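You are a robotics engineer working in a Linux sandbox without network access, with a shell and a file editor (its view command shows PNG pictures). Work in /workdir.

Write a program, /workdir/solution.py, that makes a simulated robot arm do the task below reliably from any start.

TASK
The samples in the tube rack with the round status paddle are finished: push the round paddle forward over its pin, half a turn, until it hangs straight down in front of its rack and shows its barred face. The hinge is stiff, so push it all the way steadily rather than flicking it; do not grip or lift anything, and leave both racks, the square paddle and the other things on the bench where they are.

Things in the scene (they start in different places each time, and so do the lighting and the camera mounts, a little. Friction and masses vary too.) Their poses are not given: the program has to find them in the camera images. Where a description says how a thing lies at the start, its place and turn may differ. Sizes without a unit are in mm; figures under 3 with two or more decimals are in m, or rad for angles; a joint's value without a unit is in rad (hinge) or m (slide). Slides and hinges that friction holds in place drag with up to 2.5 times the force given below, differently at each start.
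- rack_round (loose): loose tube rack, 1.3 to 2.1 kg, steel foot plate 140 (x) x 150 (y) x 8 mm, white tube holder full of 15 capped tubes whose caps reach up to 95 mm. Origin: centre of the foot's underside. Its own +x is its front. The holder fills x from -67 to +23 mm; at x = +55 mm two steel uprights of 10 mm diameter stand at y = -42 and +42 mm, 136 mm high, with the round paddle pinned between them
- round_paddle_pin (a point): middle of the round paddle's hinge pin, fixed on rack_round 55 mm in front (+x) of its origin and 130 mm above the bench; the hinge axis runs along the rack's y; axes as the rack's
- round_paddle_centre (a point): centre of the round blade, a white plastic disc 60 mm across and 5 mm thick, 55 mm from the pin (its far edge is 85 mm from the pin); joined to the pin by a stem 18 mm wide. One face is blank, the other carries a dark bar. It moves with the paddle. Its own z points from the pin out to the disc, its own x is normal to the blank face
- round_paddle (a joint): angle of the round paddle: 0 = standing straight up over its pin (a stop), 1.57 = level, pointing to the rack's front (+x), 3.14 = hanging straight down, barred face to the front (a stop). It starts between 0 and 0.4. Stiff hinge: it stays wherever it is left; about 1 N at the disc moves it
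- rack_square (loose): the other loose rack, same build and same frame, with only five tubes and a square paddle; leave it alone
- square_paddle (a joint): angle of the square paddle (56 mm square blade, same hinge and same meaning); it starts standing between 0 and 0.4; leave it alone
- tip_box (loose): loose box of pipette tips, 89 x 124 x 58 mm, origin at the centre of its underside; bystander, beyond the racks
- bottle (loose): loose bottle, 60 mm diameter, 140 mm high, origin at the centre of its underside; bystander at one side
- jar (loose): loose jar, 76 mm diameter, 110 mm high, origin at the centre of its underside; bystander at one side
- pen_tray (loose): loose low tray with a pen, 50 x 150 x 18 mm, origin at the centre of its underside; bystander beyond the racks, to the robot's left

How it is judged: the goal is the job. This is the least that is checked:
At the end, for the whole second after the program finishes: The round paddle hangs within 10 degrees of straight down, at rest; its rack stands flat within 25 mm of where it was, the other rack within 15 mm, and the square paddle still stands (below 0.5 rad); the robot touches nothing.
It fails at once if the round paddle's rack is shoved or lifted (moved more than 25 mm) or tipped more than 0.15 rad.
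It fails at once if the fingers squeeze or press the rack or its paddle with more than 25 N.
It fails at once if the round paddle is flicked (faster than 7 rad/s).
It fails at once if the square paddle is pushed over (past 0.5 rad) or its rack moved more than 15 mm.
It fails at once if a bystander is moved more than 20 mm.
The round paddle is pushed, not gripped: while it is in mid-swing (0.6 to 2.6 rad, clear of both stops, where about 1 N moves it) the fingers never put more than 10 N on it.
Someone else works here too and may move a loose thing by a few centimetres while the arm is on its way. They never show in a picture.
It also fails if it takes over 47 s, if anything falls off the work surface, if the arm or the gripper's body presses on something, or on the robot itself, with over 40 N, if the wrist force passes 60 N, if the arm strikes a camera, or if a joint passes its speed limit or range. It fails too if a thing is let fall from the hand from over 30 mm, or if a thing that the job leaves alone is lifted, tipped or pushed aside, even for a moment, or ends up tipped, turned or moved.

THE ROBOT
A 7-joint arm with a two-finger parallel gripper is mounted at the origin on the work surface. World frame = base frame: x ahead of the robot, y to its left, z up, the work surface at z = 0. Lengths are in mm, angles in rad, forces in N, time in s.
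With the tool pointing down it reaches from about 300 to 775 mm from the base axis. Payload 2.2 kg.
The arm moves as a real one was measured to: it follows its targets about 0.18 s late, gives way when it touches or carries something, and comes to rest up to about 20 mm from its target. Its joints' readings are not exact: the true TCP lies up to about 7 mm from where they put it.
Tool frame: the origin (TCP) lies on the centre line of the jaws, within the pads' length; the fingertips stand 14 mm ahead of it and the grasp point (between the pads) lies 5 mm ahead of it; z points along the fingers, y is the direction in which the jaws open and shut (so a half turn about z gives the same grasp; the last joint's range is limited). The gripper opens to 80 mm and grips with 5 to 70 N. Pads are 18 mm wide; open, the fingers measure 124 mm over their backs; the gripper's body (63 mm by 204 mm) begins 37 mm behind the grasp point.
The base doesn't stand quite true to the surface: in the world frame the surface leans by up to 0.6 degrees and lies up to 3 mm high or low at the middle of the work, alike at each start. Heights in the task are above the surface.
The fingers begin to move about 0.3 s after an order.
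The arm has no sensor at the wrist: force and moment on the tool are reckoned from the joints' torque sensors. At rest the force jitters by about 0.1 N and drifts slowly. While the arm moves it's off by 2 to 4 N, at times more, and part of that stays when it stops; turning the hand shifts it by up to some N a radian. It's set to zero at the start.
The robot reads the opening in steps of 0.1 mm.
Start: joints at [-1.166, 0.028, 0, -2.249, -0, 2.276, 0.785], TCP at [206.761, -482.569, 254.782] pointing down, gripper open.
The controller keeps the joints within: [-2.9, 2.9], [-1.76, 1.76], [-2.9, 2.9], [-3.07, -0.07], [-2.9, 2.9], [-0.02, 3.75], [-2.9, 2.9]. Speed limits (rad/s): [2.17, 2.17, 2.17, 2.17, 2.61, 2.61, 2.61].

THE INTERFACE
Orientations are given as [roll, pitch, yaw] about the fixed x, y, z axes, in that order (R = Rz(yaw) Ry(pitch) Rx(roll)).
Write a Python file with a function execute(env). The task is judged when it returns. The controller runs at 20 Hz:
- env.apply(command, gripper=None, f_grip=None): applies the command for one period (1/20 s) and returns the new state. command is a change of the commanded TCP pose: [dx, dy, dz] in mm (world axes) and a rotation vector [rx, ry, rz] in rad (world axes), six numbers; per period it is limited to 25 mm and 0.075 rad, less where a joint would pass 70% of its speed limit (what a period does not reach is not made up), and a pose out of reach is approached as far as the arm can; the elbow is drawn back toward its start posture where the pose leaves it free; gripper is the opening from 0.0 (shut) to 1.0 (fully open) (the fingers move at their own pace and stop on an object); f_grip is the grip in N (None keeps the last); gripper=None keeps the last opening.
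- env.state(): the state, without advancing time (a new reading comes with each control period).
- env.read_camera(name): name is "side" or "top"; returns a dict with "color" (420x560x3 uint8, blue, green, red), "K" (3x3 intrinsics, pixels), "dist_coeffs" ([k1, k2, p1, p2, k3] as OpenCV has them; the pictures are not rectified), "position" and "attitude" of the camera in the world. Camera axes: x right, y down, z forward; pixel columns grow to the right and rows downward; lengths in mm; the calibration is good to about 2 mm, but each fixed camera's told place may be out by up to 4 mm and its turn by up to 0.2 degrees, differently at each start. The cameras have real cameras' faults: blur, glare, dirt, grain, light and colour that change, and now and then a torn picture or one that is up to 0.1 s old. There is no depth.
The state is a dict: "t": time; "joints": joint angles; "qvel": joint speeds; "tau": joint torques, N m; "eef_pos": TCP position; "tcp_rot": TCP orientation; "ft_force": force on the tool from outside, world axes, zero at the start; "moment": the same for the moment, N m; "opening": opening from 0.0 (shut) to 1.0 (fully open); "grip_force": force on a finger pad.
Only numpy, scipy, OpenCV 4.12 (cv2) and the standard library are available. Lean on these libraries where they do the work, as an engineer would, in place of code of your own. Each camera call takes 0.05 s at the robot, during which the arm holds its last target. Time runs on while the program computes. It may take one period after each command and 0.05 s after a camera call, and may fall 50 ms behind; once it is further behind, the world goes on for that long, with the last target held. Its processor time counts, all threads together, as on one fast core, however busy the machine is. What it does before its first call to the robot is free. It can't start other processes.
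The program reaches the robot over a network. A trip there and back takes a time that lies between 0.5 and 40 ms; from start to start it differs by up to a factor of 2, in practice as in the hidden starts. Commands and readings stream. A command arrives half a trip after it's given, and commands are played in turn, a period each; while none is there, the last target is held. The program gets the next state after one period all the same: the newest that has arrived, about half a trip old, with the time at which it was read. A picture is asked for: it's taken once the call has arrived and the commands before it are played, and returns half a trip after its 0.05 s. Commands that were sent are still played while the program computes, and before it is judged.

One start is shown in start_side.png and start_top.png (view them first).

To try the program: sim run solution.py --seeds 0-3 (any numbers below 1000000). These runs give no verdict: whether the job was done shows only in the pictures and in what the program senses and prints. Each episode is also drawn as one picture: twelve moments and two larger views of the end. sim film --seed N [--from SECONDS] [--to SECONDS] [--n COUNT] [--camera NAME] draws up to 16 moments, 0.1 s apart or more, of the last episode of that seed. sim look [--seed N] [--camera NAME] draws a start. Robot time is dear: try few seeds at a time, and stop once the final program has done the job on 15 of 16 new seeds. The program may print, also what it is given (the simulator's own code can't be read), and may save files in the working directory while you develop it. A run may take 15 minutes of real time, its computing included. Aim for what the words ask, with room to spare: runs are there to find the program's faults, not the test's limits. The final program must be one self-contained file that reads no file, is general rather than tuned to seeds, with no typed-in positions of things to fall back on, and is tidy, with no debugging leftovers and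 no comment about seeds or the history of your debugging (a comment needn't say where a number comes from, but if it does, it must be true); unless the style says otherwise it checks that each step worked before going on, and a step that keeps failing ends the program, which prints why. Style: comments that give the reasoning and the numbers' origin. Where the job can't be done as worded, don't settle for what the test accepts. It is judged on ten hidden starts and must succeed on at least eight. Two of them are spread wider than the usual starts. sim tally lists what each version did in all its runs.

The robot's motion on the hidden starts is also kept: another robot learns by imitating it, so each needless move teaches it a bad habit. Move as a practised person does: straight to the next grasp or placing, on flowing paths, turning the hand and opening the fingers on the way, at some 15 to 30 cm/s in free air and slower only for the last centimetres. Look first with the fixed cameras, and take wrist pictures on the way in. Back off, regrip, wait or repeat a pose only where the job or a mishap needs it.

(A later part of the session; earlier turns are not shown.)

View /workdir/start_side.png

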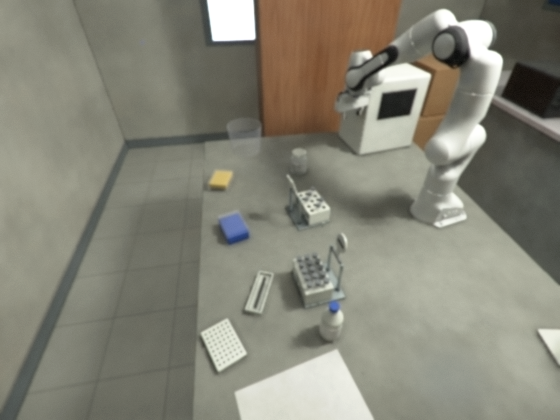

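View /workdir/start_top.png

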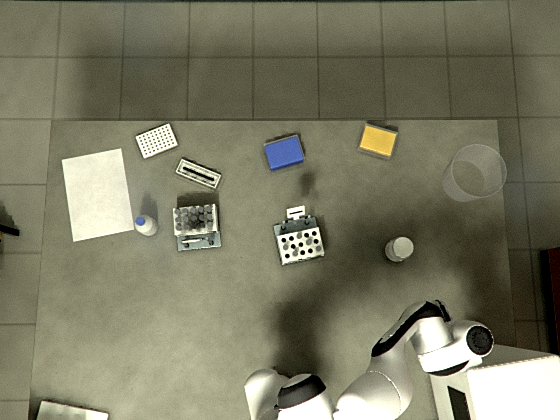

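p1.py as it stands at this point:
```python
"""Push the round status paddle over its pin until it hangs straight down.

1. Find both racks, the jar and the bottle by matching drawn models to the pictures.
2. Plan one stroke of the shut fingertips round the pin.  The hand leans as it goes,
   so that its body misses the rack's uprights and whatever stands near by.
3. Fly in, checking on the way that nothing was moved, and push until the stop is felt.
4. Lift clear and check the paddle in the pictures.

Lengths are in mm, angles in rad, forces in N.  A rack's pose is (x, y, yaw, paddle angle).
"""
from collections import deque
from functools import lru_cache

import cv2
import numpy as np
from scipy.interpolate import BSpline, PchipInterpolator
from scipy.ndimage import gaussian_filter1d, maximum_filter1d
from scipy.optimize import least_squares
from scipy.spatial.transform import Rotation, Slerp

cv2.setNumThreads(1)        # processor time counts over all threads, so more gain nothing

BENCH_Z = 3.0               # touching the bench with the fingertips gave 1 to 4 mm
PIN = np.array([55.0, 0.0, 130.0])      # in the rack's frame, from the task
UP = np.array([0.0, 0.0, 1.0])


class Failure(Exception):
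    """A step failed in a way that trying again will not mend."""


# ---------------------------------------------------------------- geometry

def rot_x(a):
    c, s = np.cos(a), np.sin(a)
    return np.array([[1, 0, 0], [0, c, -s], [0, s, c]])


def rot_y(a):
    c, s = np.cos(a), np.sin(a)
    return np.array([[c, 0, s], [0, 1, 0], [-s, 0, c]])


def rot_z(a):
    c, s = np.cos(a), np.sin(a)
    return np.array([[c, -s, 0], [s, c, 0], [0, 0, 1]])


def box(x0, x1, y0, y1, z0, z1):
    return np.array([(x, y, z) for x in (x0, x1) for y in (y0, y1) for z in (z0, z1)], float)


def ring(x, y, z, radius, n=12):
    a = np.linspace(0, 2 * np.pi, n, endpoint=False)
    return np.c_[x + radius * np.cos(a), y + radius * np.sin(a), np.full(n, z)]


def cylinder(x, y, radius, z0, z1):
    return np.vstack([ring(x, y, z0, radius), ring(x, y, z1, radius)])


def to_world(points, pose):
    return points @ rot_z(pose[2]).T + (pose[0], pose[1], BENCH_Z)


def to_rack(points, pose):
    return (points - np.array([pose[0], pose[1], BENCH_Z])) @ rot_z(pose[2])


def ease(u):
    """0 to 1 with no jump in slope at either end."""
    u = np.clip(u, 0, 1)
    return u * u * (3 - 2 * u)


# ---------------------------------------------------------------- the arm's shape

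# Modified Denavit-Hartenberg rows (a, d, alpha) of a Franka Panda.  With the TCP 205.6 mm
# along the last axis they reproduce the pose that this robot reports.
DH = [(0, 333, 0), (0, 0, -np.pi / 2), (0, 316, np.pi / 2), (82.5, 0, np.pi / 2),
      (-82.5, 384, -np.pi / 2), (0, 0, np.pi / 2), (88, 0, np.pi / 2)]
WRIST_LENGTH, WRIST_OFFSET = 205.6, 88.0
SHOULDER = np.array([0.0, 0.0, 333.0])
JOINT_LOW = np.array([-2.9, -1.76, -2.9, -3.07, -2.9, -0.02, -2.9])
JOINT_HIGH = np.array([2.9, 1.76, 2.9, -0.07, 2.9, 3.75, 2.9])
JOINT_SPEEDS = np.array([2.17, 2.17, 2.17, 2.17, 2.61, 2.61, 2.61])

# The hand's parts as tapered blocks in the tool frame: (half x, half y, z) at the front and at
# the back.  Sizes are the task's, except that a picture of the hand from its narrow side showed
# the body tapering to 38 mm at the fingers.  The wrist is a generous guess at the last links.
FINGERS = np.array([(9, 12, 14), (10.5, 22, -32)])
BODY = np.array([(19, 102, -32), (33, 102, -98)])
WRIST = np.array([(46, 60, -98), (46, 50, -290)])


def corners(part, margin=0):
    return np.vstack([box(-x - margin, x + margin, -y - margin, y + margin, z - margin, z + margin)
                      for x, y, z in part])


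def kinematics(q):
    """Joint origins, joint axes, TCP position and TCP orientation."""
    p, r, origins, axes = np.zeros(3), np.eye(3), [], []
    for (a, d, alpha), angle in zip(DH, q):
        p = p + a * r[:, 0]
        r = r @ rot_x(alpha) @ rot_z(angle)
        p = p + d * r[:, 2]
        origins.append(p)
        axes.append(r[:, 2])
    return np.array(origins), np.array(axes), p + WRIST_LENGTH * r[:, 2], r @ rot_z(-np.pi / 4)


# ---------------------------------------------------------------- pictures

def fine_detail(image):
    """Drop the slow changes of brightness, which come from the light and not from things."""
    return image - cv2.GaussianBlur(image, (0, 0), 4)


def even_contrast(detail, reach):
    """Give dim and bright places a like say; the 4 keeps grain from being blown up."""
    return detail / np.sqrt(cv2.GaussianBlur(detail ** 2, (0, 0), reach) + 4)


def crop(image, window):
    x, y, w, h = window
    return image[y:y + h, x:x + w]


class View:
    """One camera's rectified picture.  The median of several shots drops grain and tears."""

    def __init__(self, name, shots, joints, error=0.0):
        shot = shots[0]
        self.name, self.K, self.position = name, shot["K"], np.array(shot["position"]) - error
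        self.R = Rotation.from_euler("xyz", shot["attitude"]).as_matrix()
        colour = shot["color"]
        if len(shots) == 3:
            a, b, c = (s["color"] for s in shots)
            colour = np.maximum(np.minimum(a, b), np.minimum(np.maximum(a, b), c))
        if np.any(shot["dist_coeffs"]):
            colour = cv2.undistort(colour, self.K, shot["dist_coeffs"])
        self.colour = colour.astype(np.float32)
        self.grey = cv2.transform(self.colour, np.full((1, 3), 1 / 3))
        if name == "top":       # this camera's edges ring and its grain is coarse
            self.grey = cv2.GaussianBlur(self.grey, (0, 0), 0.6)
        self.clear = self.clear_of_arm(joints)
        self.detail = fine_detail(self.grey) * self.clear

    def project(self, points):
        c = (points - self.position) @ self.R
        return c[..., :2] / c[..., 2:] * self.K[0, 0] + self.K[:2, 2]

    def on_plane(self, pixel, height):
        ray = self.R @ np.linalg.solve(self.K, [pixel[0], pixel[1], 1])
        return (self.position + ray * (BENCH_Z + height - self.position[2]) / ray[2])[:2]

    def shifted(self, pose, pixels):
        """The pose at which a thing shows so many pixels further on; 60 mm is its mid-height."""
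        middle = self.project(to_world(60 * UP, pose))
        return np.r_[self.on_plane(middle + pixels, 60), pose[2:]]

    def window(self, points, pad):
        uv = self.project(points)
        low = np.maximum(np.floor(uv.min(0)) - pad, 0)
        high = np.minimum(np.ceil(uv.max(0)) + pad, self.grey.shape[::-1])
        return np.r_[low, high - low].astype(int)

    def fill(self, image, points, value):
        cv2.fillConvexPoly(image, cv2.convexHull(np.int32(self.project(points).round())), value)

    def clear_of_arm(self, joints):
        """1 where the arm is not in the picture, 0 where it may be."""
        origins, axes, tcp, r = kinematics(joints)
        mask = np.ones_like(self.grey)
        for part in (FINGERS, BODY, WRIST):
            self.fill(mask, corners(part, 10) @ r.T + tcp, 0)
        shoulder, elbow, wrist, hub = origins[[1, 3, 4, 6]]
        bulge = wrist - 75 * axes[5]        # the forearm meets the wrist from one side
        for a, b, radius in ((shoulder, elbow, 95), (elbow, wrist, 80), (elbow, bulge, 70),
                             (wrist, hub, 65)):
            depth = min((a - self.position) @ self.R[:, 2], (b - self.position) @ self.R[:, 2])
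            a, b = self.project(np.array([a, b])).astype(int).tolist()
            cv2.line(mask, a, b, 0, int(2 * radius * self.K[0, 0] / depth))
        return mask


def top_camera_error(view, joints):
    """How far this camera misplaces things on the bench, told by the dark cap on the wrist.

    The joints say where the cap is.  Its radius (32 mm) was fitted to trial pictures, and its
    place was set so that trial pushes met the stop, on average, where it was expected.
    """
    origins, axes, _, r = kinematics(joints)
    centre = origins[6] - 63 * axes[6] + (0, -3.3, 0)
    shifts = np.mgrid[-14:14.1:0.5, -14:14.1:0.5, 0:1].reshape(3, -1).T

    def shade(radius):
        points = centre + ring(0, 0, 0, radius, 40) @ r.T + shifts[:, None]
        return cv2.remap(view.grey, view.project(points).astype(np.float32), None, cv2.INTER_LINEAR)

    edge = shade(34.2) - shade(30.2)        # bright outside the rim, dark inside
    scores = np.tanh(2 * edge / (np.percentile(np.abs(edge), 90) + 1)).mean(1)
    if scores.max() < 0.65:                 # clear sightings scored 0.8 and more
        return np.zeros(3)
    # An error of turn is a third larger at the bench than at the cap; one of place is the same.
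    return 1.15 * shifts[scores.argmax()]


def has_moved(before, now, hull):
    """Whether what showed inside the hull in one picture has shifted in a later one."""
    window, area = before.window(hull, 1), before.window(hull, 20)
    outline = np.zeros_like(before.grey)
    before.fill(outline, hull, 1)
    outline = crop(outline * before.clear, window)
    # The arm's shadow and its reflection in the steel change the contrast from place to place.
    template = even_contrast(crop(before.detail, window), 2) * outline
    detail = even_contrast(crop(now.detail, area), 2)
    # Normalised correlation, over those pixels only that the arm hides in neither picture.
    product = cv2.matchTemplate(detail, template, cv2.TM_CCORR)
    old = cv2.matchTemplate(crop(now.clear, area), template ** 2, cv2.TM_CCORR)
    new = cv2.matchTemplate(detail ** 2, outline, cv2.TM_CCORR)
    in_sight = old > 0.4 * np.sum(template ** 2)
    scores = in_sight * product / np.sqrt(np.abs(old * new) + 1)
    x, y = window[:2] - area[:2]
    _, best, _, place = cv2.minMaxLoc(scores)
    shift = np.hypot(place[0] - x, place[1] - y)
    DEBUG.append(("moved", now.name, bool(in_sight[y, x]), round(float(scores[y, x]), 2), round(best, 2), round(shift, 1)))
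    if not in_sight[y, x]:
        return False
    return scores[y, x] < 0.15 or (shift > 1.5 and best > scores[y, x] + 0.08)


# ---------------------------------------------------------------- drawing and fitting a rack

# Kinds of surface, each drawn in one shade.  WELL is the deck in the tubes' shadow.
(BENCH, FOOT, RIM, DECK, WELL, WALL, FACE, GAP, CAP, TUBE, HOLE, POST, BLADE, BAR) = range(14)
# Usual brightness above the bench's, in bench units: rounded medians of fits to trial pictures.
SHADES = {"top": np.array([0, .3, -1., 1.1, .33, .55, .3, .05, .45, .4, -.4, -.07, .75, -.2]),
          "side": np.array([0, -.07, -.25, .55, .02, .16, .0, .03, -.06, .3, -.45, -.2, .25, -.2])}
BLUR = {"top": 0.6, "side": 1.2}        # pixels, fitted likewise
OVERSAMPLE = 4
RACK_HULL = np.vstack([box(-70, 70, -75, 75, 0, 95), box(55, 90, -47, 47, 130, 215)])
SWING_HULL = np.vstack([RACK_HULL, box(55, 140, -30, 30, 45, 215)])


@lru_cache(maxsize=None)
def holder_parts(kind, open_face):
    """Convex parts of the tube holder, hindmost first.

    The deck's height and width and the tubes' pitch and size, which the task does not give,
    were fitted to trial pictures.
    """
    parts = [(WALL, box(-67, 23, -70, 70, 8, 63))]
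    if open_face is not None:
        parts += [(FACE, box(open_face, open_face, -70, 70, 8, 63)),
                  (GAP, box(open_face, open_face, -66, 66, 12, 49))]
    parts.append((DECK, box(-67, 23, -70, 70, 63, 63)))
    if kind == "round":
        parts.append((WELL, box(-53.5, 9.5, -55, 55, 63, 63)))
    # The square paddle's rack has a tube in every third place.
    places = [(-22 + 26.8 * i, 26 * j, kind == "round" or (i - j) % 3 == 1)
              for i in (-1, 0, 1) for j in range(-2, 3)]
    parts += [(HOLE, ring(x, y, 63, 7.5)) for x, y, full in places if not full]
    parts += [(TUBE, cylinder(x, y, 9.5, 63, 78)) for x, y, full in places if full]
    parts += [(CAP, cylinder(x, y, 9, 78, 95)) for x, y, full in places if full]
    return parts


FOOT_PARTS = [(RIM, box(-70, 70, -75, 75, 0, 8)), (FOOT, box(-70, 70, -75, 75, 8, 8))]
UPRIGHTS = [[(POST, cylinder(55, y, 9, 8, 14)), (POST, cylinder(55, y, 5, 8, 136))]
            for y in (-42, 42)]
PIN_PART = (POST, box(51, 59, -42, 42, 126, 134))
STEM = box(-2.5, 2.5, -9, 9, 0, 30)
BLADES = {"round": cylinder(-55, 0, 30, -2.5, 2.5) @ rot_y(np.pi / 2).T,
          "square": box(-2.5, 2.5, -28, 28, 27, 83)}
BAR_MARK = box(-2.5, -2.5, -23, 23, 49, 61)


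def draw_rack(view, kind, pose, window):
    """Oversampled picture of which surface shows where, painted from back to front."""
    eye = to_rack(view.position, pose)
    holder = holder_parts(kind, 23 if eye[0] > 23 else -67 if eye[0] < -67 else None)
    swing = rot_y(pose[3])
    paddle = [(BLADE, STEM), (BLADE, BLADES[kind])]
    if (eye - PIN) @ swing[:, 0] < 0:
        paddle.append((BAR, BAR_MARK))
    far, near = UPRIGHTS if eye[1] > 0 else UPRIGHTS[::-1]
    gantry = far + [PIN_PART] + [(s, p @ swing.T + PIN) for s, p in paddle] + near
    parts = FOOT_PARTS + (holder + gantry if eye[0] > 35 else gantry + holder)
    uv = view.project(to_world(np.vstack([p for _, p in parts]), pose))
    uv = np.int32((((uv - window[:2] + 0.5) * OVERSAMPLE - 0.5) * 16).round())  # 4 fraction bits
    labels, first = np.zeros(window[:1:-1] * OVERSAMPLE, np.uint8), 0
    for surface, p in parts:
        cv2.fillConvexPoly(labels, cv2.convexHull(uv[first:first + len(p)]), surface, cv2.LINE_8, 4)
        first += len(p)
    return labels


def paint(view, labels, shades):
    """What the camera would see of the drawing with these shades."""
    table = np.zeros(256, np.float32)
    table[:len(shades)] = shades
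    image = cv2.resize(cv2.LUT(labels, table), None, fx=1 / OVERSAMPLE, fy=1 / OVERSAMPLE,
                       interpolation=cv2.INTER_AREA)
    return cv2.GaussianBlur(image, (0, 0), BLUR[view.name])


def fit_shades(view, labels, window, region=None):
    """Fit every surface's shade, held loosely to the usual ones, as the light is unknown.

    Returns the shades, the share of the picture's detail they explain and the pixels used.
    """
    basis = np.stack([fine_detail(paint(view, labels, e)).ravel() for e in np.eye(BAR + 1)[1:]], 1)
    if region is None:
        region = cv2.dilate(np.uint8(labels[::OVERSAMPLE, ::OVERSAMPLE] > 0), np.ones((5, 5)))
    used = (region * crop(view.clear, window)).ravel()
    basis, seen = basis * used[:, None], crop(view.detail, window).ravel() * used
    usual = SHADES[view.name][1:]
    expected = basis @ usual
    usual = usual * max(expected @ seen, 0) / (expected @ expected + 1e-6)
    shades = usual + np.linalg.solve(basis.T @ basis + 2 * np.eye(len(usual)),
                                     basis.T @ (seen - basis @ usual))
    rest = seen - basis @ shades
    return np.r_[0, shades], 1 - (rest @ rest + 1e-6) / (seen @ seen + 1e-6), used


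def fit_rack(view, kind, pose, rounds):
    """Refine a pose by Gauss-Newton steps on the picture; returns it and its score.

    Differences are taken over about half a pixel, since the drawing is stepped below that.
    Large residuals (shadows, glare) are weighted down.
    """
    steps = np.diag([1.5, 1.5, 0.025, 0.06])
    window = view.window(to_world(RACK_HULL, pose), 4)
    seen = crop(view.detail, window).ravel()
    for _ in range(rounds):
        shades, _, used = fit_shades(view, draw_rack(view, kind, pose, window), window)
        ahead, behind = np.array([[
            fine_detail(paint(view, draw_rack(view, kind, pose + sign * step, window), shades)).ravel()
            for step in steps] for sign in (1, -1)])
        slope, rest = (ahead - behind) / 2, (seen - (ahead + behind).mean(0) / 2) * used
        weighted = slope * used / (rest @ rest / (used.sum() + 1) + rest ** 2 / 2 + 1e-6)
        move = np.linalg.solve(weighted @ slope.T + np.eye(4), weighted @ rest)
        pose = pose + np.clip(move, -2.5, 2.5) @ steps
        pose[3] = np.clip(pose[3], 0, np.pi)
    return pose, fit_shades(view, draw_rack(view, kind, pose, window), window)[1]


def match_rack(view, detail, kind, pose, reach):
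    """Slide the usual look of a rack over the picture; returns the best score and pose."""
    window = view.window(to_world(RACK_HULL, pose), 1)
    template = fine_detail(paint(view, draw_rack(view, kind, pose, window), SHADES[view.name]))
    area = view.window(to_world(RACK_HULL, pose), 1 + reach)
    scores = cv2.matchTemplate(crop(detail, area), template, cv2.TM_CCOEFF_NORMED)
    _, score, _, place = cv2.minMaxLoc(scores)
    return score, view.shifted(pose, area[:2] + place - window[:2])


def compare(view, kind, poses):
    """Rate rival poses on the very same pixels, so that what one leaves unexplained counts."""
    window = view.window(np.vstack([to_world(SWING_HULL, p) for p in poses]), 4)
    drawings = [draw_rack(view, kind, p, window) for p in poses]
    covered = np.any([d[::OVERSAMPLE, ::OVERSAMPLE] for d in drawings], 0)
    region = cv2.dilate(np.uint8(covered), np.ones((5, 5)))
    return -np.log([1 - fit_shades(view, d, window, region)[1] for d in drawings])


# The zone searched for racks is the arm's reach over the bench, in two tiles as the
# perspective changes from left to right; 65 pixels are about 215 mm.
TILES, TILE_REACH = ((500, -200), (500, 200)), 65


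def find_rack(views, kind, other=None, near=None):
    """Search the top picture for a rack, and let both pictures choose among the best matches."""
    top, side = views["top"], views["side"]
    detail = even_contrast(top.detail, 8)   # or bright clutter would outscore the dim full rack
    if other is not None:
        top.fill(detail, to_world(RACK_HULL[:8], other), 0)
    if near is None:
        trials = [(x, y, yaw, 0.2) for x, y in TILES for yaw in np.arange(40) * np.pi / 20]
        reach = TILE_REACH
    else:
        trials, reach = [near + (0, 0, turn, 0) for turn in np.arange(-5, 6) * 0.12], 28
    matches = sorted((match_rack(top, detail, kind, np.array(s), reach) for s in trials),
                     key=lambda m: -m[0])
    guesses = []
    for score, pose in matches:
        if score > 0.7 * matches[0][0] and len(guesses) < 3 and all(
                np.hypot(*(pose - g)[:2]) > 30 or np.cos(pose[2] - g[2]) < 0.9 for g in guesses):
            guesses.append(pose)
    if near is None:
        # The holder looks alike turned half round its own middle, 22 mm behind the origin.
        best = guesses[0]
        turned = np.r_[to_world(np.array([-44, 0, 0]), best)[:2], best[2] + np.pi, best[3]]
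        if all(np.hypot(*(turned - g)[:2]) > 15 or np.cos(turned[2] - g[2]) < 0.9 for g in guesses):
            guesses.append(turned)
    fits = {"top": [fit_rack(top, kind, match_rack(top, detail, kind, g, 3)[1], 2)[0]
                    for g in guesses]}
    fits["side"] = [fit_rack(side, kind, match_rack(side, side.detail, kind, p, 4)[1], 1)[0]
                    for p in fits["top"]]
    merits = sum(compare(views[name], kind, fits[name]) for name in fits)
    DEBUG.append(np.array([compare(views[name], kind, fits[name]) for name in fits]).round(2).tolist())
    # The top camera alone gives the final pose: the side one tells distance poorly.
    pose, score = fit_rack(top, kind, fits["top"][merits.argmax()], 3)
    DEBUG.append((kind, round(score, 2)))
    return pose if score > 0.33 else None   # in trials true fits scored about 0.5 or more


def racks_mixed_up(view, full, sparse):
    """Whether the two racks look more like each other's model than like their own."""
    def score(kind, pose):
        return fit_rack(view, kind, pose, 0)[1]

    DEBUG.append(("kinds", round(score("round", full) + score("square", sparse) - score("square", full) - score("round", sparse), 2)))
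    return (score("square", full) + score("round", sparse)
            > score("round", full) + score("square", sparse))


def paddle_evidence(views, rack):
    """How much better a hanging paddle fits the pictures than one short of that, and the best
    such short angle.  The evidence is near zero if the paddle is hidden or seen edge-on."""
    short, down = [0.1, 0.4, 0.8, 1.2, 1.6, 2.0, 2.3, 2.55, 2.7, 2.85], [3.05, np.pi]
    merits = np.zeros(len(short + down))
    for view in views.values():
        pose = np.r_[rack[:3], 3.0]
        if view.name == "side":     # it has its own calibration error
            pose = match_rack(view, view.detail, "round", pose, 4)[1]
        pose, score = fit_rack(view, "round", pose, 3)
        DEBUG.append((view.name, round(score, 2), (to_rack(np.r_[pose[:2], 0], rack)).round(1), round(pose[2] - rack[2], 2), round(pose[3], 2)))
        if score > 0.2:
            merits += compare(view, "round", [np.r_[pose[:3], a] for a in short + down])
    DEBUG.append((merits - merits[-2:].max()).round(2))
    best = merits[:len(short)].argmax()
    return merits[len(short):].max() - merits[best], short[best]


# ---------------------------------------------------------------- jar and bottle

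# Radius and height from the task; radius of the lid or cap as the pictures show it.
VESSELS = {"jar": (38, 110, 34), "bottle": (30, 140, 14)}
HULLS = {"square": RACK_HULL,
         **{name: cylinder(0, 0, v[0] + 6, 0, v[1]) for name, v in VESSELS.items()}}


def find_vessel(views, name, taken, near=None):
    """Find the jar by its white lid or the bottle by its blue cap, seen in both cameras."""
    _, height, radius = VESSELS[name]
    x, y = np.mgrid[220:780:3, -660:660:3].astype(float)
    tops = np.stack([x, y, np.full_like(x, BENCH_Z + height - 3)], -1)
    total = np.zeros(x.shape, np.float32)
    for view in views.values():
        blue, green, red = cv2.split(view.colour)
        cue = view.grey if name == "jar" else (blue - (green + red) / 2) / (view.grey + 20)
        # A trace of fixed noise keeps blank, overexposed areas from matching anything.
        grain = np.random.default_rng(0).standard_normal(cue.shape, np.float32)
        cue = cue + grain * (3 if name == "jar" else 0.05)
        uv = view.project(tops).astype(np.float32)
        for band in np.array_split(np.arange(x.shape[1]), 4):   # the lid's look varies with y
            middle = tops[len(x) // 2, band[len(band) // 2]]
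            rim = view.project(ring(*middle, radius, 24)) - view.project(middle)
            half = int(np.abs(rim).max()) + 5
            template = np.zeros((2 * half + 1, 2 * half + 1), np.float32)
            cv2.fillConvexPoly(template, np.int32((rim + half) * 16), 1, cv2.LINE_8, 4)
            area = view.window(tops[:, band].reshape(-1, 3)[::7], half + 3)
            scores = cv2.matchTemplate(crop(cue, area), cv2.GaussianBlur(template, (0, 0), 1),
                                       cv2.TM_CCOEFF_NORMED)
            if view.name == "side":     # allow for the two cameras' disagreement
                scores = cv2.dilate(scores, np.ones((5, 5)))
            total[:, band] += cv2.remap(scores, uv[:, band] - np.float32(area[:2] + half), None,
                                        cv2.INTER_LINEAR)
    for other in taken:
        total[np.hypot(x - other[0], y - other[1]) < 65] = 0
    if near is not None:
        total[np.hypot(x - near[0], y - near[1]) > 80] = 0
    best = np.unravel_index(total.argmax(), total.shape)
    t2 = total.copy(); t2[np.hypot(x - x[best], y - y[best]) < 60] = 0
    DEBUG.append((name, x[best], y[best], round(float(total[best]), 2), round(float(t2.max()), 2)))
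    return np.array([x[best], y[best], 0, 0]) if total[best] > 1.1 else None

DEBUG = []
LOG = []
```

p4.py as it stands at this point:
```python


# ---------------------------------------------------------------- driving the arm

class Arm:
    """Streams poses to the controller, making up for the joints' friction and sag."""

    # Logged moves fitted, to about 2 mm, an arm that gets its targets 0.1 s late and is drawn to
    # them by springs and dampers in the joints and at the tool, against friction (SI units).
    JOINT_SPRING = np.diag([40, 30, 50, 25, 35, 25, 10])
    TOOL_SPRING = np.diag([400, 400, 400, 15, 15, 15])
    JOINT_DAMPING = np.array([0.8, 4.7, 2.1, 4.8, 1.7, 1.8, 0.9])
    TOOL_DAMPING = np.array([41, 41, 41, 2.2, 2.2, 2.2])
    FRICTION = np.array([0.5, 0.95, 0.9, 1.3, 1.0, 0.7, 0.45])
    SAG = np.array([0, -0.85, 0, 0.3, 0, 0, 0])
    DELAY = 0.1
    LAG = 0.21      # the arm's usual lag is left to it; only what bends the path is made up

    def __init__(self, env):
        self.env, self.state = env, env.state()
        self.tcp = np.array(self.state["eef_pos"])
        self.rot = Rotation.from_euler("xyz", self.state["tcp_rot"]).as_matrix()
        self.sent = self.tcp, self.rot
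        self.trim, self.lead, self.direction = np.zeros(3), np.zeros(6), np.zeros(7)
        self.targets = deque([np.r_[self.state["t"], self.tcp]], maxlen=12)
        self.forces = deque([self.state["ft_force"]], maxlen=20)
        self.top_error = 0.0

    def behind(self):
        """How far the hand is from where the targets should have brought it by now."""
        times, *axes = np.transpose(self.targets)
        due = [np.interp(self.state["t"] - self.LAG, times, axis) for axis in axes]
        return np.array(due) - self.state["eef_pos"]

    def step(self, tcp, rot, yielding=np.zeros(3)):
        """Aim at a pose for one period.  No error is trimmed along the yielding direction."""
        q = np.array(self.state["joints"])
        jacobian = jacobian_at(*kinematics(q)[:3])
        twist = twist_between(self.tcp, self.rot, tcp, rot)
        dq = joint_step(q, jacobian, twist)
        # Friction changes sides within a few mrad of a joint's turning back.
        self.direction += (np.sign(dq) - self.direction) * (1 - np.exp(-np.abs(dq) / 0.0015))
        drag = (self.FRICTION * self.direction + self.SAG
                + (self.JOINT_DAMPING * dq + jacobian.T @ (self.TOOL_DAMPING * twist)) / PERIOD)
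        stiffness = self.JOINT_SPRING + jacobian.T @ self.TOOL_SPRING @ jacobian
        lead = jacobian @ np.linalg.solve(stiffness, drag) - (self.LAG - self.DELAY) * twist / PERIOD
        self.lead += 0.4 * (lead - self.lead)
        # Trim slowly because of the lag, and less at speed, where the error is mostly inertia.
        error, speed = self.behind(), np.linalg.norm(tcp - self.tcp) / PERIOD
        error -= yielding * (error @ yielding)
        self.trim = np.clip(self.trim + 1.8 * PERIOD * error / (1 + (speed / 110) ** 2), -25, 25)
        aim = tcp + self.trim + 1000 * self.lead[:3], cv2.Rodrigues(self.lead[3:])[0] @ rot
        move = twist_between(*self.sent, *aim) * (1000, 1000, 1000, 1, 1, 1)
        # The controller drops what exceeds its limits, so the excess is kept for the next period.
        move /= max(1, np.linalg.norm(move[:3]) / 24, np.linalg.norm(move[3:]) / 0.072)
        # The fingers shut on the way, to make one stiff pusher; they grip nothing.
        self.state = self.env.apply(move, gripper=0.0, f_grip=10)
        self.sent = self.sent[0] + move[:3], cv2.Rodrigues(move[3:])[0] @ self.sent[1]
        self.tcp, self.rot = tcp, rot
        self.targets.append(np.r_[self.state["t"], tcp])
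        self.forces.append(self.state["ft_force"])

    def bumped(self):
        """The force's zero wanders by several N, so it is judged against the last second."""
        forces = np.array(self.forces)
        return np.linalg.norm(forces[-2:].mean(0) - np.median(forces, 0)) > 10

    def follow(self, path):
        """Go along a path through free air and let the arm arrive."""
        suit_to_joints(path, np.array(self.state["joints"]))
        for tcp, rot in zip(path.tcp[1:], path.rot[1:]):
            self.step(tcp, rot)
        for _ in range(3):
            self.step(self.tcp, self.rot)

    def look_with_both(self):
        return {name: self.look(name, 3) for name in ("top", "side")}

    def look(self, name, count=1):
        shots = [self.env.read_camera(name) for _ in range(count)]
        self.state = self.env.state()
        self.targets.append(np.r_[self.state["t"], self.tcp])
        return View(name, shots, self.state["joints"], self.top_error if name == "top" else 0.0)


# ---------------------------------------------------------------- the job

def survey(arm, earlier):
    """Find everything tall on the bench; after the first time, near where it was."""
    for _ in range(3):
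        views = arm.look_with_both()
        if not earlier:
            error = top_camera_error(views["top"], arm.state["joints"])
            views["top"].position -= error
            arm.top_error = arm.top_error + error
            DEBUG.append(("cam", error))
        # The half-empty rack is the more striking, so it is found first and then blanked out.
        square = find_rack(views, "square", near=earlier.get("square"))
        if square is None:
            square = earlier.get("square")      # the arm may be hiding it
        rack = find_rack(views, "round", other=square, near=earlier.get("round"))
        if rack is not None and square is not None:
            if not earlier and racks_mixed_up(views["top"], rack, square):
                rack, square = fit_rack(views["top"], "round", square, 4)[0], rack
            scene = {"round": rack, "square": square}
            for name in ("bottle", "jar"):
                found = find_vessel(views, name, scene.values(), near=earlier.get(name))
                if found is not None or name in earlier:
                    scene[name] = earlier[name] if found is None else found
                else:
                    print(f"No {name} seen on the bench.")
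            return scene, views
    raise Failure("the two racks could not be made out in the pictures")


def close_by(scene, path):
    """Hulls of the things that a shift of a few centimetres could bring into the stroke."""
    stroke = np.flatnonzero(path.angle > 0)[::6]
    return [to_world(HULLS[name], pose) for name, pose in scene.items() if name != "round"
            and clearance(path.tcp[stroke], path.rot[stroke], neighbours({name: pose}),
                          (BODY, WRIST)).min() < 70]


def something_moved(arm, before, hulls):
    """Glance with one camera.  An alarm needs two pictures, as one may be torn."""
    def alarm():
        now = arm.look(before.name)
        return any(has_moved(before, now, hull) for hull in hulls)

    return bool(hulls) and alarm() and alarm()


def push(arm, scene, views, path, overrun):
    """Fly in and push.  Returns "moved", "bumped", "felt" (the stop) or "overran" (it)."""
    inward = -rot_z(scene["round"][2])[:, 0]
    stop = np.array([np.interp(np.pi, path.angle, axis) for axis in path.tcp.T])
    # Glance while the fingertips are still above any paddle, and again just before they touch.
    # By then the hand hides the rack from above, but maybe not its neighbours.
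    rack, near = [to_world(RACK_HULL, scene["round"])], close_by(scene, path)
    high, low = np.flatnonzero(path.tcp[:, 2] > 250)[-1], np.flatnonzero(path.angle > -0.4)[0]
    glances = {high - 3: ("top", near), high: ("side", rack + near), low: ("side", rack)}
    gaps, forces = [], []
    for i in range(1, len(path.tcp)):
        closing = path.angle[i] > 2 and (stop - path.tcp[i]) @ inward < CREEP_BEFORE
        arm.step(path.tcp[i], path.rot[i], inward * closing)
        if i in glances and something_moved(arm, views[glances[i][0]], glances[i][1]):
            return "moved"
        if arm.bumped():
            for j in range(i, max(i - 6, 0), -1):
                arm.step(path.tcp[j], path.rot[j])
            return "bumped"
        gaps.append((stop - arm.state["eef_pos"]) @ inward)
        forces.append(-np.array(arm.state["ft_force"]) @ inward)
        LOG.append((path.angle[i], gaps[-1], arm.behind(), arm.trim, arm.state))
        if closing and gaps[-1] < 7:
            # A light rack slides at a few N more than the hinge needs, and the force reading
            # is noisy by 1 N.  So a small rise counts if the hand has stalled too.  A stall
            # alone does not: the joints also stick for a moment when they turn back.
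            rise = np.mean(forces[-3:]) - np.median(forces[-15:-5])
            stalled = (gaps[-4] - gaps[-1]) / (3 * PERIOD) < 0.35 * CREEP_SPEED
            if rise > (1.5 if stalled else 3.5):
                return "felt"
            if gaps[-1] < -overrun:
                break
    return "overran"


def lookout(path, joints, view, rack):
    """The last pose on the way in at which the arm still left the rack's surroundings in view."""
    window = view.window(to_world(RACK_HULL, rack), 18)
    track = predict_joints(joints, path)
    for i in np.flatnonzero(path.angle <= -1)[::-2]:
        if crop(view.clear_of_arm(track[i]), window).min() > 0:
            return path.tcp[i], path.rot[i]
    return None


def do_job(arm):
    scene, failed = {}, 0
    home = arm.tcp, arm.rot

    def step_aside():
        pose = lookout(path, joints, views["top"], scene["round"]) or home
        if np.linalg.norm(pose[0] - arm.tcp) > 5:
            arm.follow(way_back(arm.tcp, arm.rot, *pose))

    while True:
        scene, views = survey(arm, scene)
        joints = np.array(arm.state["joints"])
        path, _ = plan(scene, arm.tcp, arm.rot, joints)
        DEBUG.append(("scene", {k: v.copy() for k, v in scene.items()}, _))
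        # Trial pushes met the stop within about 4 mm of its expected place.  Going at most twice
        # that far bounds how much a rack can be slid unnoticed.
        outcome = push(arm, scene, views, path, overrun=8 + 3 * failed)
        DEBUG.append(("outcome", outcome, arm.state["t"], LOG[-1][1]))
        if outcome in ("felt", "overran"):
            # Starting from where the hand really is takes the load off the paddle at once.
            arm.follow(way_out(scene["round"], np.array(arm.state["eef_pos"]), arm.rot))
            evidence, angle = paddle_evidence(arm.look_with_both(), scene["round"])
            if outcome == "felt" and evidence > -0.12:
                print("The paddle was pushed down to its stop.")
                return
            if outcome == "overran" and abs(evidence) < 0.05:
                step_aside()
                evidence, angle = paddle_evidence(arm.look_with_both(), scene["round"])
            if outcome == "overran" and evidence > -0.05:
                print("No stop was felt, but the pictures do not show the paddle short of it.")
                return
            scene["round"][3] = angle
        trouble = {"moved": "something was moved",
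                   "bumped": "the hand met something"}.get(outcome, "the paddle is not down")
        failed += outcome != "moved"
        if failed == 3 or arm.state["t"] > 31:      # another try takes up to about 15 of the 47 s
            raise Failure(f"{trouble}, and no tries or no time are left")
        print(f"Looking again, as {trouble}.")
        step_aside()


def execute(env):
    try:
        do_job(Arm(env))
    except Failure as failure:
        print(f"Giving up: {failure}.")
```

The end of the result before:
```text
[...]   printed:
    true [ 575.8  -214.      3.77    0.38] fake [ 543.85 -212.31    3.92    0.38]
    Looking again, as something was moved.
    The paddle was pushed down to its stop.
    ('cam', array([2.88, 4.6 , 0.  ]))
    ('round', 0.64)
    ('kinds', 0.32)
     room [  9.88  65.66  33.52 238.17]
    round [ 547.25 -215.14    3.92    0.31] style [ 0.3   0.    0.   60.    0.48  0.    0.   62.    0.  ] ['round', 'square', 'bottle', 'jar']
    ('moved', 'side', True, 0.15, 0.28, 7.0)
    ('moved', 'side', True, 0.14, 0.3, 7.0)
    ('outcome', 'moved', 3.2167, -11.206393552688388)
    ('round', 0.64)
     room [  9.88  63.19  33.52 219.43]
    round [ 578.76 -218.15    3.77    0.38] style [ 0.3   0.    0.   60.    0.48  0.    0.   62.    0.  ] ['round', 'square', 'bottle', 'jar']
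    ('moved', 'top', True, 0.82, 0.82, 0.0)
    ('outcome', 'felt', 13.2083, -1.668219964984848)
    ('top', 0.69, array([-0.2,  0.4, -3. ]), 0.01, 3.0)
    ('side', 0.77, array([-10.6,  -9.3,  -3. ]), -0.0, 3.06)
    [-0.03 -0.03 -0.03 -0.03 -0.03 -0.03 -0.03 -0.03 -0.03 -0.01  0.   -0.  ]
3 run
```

```bash
cd /workdir; python3 - <<'E'
s=open('p1.py').read()
s=s.replace("    return scores[y, x] < 0.15 or (shift > 1.5 and best > scores[y, x] + 0.08)","""    # Under the arm's shadow an unmoved rack scored as low as 0.26, but still best where it was.
    still = scores[y, x]
    return still < 0.12 or (shift > 1.5 and (still < 0.4 or best > still + 0.08))""")
open('p1.py','w').write(s)
s=open('p4.py').read()
s=s.replace("to_world(RACK_HULL, rack), 18)","to_world(RACK_HULL, rack), 10)").replace("window).min() > 0:","window).mean() > 0.93:")
open('p4.py','w').write(s)
E
cat > force.py <<'E'

_push = push; _n = [0]
def push(arm, scene, views, path, overrun):
    _n[0] += 1
    if _n[0] == 1:
        if scene['round'][1] > 0:
            k = np.flatnonzero(path.angle < 2.7)[-1]; path.tcp[k:] = path.tcp[k]; path.rot[k:] = path.rot[k]
            path.tcp, path.rot, path.angle = path.tcp[:k+6], path.rot[:k+6], path.angle[:k+6]
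            for i in range(1, k + 6): arm.step(path.tcp[i], path.rot[i])
            LOG.append((0, 0)); return 'overran'
        t0 = arm.state['t']; k = np.flatnonzero(path.angle < 1.5)[-1]
        arm.bumped = lambda: np.allclose(arm.tcp, path.tcp[k])
        r = _push(arm, scene, views, path, overrun); del arm.bumped; return r
    return _push(arm, scene, views, path, overrun)
E
cat p1.py p2.py p3.py p4.py hook.py force.py > devf.py;  sim run devf.py --seeds 3,6,10 | grep -v drawn
```

```text
seed 3: ran (17.08 s, 0.75 s of it while the program computed)
  peaks (forces smoothed over 0.04 s; joint_speed as a share of its limit): {'wrist_N': 3.76, 'joint_speed': 0.28}
  printed:
    Looking again, as the hand met something.
    The paddle was pushed down to its stop.
    ('cam', array([-2.3, -2.3,  0. ]))
    ('round', 0.61)
    ('kinds', 0.24)
     room [  9.88 181.09  33.52 112.33]
    round [ 556.5  -253.42    0.88    0.23] style [ 0.3   0.    0.   60.    0.48  0.    0.   62.    0.  ] ['round', 'square', 'bottle', 'jar']
    ('outcome', 'bumped', 5.2083, 28.305589414461384)
    ('round', 0.52)
     room [  9.88 180.96  33.52 111.65]
    round [ 556.74 -253.37    0.88    0.04] style [ 0.3   0.    0.   60.    0.48  0.    0.   62.    0.  ] ['round', 'square', 'bottle', 'jar']
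    ('outcome', 'felt', 14.05, -3.4936087257665167)
    ('top', 0.61, array([-0.3, -0.1, -3. ]), -0.01, 2.96)
    ('side', 0.74, array([-6.2,  2.8, -3. ]), -0.01, 3.06)
    [-0.49 -0.47 -0.47 -0.47 -0.57 -0.64 -0.73 -0.71 -0.63 -0.44  0.   -0.09]
seed 6: ran (20.53 s, 0.76 s of it while the program computed)
  peaks (forces smoothed over 0.04 s; joint_speed as a share of its limit): {'wrist_N': 4.03, 'joint_speed': 0.49}
  printed:
    Looking again, as the paddle is not down.
    The paddle was pushed down to its stop.
    ('cam', array([-2.3 , -1.15,  0.  ]))
    ('round', 0.63)
    ('kinds', 0.33)
     room [  9.88 104.67  33.52 107.37]
    round [468.73 252.83   6.02   0.2 ] style [ 0.3   0.    0.   60.    0.48  0.    0.   62.    0.  ] ['round', 'square', 'bottle', 'jar']
    ('outcome', 'overran', 6.6833, 0)
    ('top', 0.58, array([-0.5,  0.4, -3. ]), -0.01, 3.0)
    ('side', 0.38, array([ 1.2,  5.5, -3. ]), -0.01, 3.0)
    [-0.01 -0.02 -0.02 -0.02 -0.02 -0.02 -0.02 -0.02  0.04  0.02  0.   -0.  ]
    ('top', 0.54, array([-0.1, -0.4, -3. ]), 0.0, 3.0)
    ('side', 0.37, array([ 1.3,  5.6, -3. ]), 0.0, 2.99)
    [-0.01 -0.02 -0.02 -0.01 -0.01 -0.01 -0.02 -0.03  0.09  0.02  0.   -0.01]
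    ('round', 0.56)
     room [  9.88 104.58  33.52 107.52]
    round [468.4  252.39   6.03   2.7 ] style [ 0.3   0.    0.   60.    0.48  0.    0.   62.    0.  ] ['round', 'square', 'bottle', 'jar']
    ('outcome', 'felt', 17.4333, 2.622947189314165)
    ('top', 0.88, array([-0.4,  1. , -3. ]), -0.02, 3.0)
    ('side', 0.42, array([ 1.4,  5.6, -3. ]), -0.01, 2.96)
    [-0.01 -0.01 -0.02 -0.02 -0.02 -0.04 -0.04 -0.03 -0.03 -0.01 -0.    0.  ]
seed 10: ran (19.43 s, 0.75 s of it while the program computed)
  peaks (forces smoothed over 0.04 s; joint_speed as a share of its limit): {'wrist_N': 5.39, 'joint_speed': 0.55}
  printed:
    Looking again, as the paddle is not down.
    The paddle was pushed down to its stop.
    ('cam', array([-3.45,  3.45,  0.  ]))
    ('round', 0.63)
    ('kinds', 0.32)
     room [  9.88 137.78  33.52 117.98]
    round [468.16 119.56   0.49   0.13] style [ 0.3   0.    0.   60.    0.48  0.    0.   62.    0.  ] ['round', 'square', 'bottle', 'jar']
    ('outcome', 'overran', 6.1333, 0)
    ('top', 0.77, array([ 0.6,  0.4, -3. ]), 0.0, 3.0)
    ('side', 0.59, array([ 1.8,  8. , -3. ]), 0.02, 3.04)
    [-0.09 -0.09 -0.09 -0.1  -0.08 -0.08 -0.09  0.11  0.2  -0.01  0.   -0.04]
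    ('round', 0.59)
     room [  9.88 137.79  33.52 118.03]
    round [468.15 119.49   0.49   2.64] style [ 0.3   0.    0.   60.    0.48  0.    0.   62.    0.  ] ['round', 'square', 'bottle', 'jar']
    ('outcome', 'felt', 16.35, 0.9401597609621866)
    ('top', 0.79, array([ 1.4,  0.1, -3. ]), -0.01, 3.0)
    ('side', 0.62, array([ 1.3,  7.3, -3. ]), 0.01, 3.14)
    [-0.15 -0.15 -0.17 -0.21 -0.17 -0.17 -0.16 -0.14 -0.13 -0.12 -0.07  0.  ]
3 run
```

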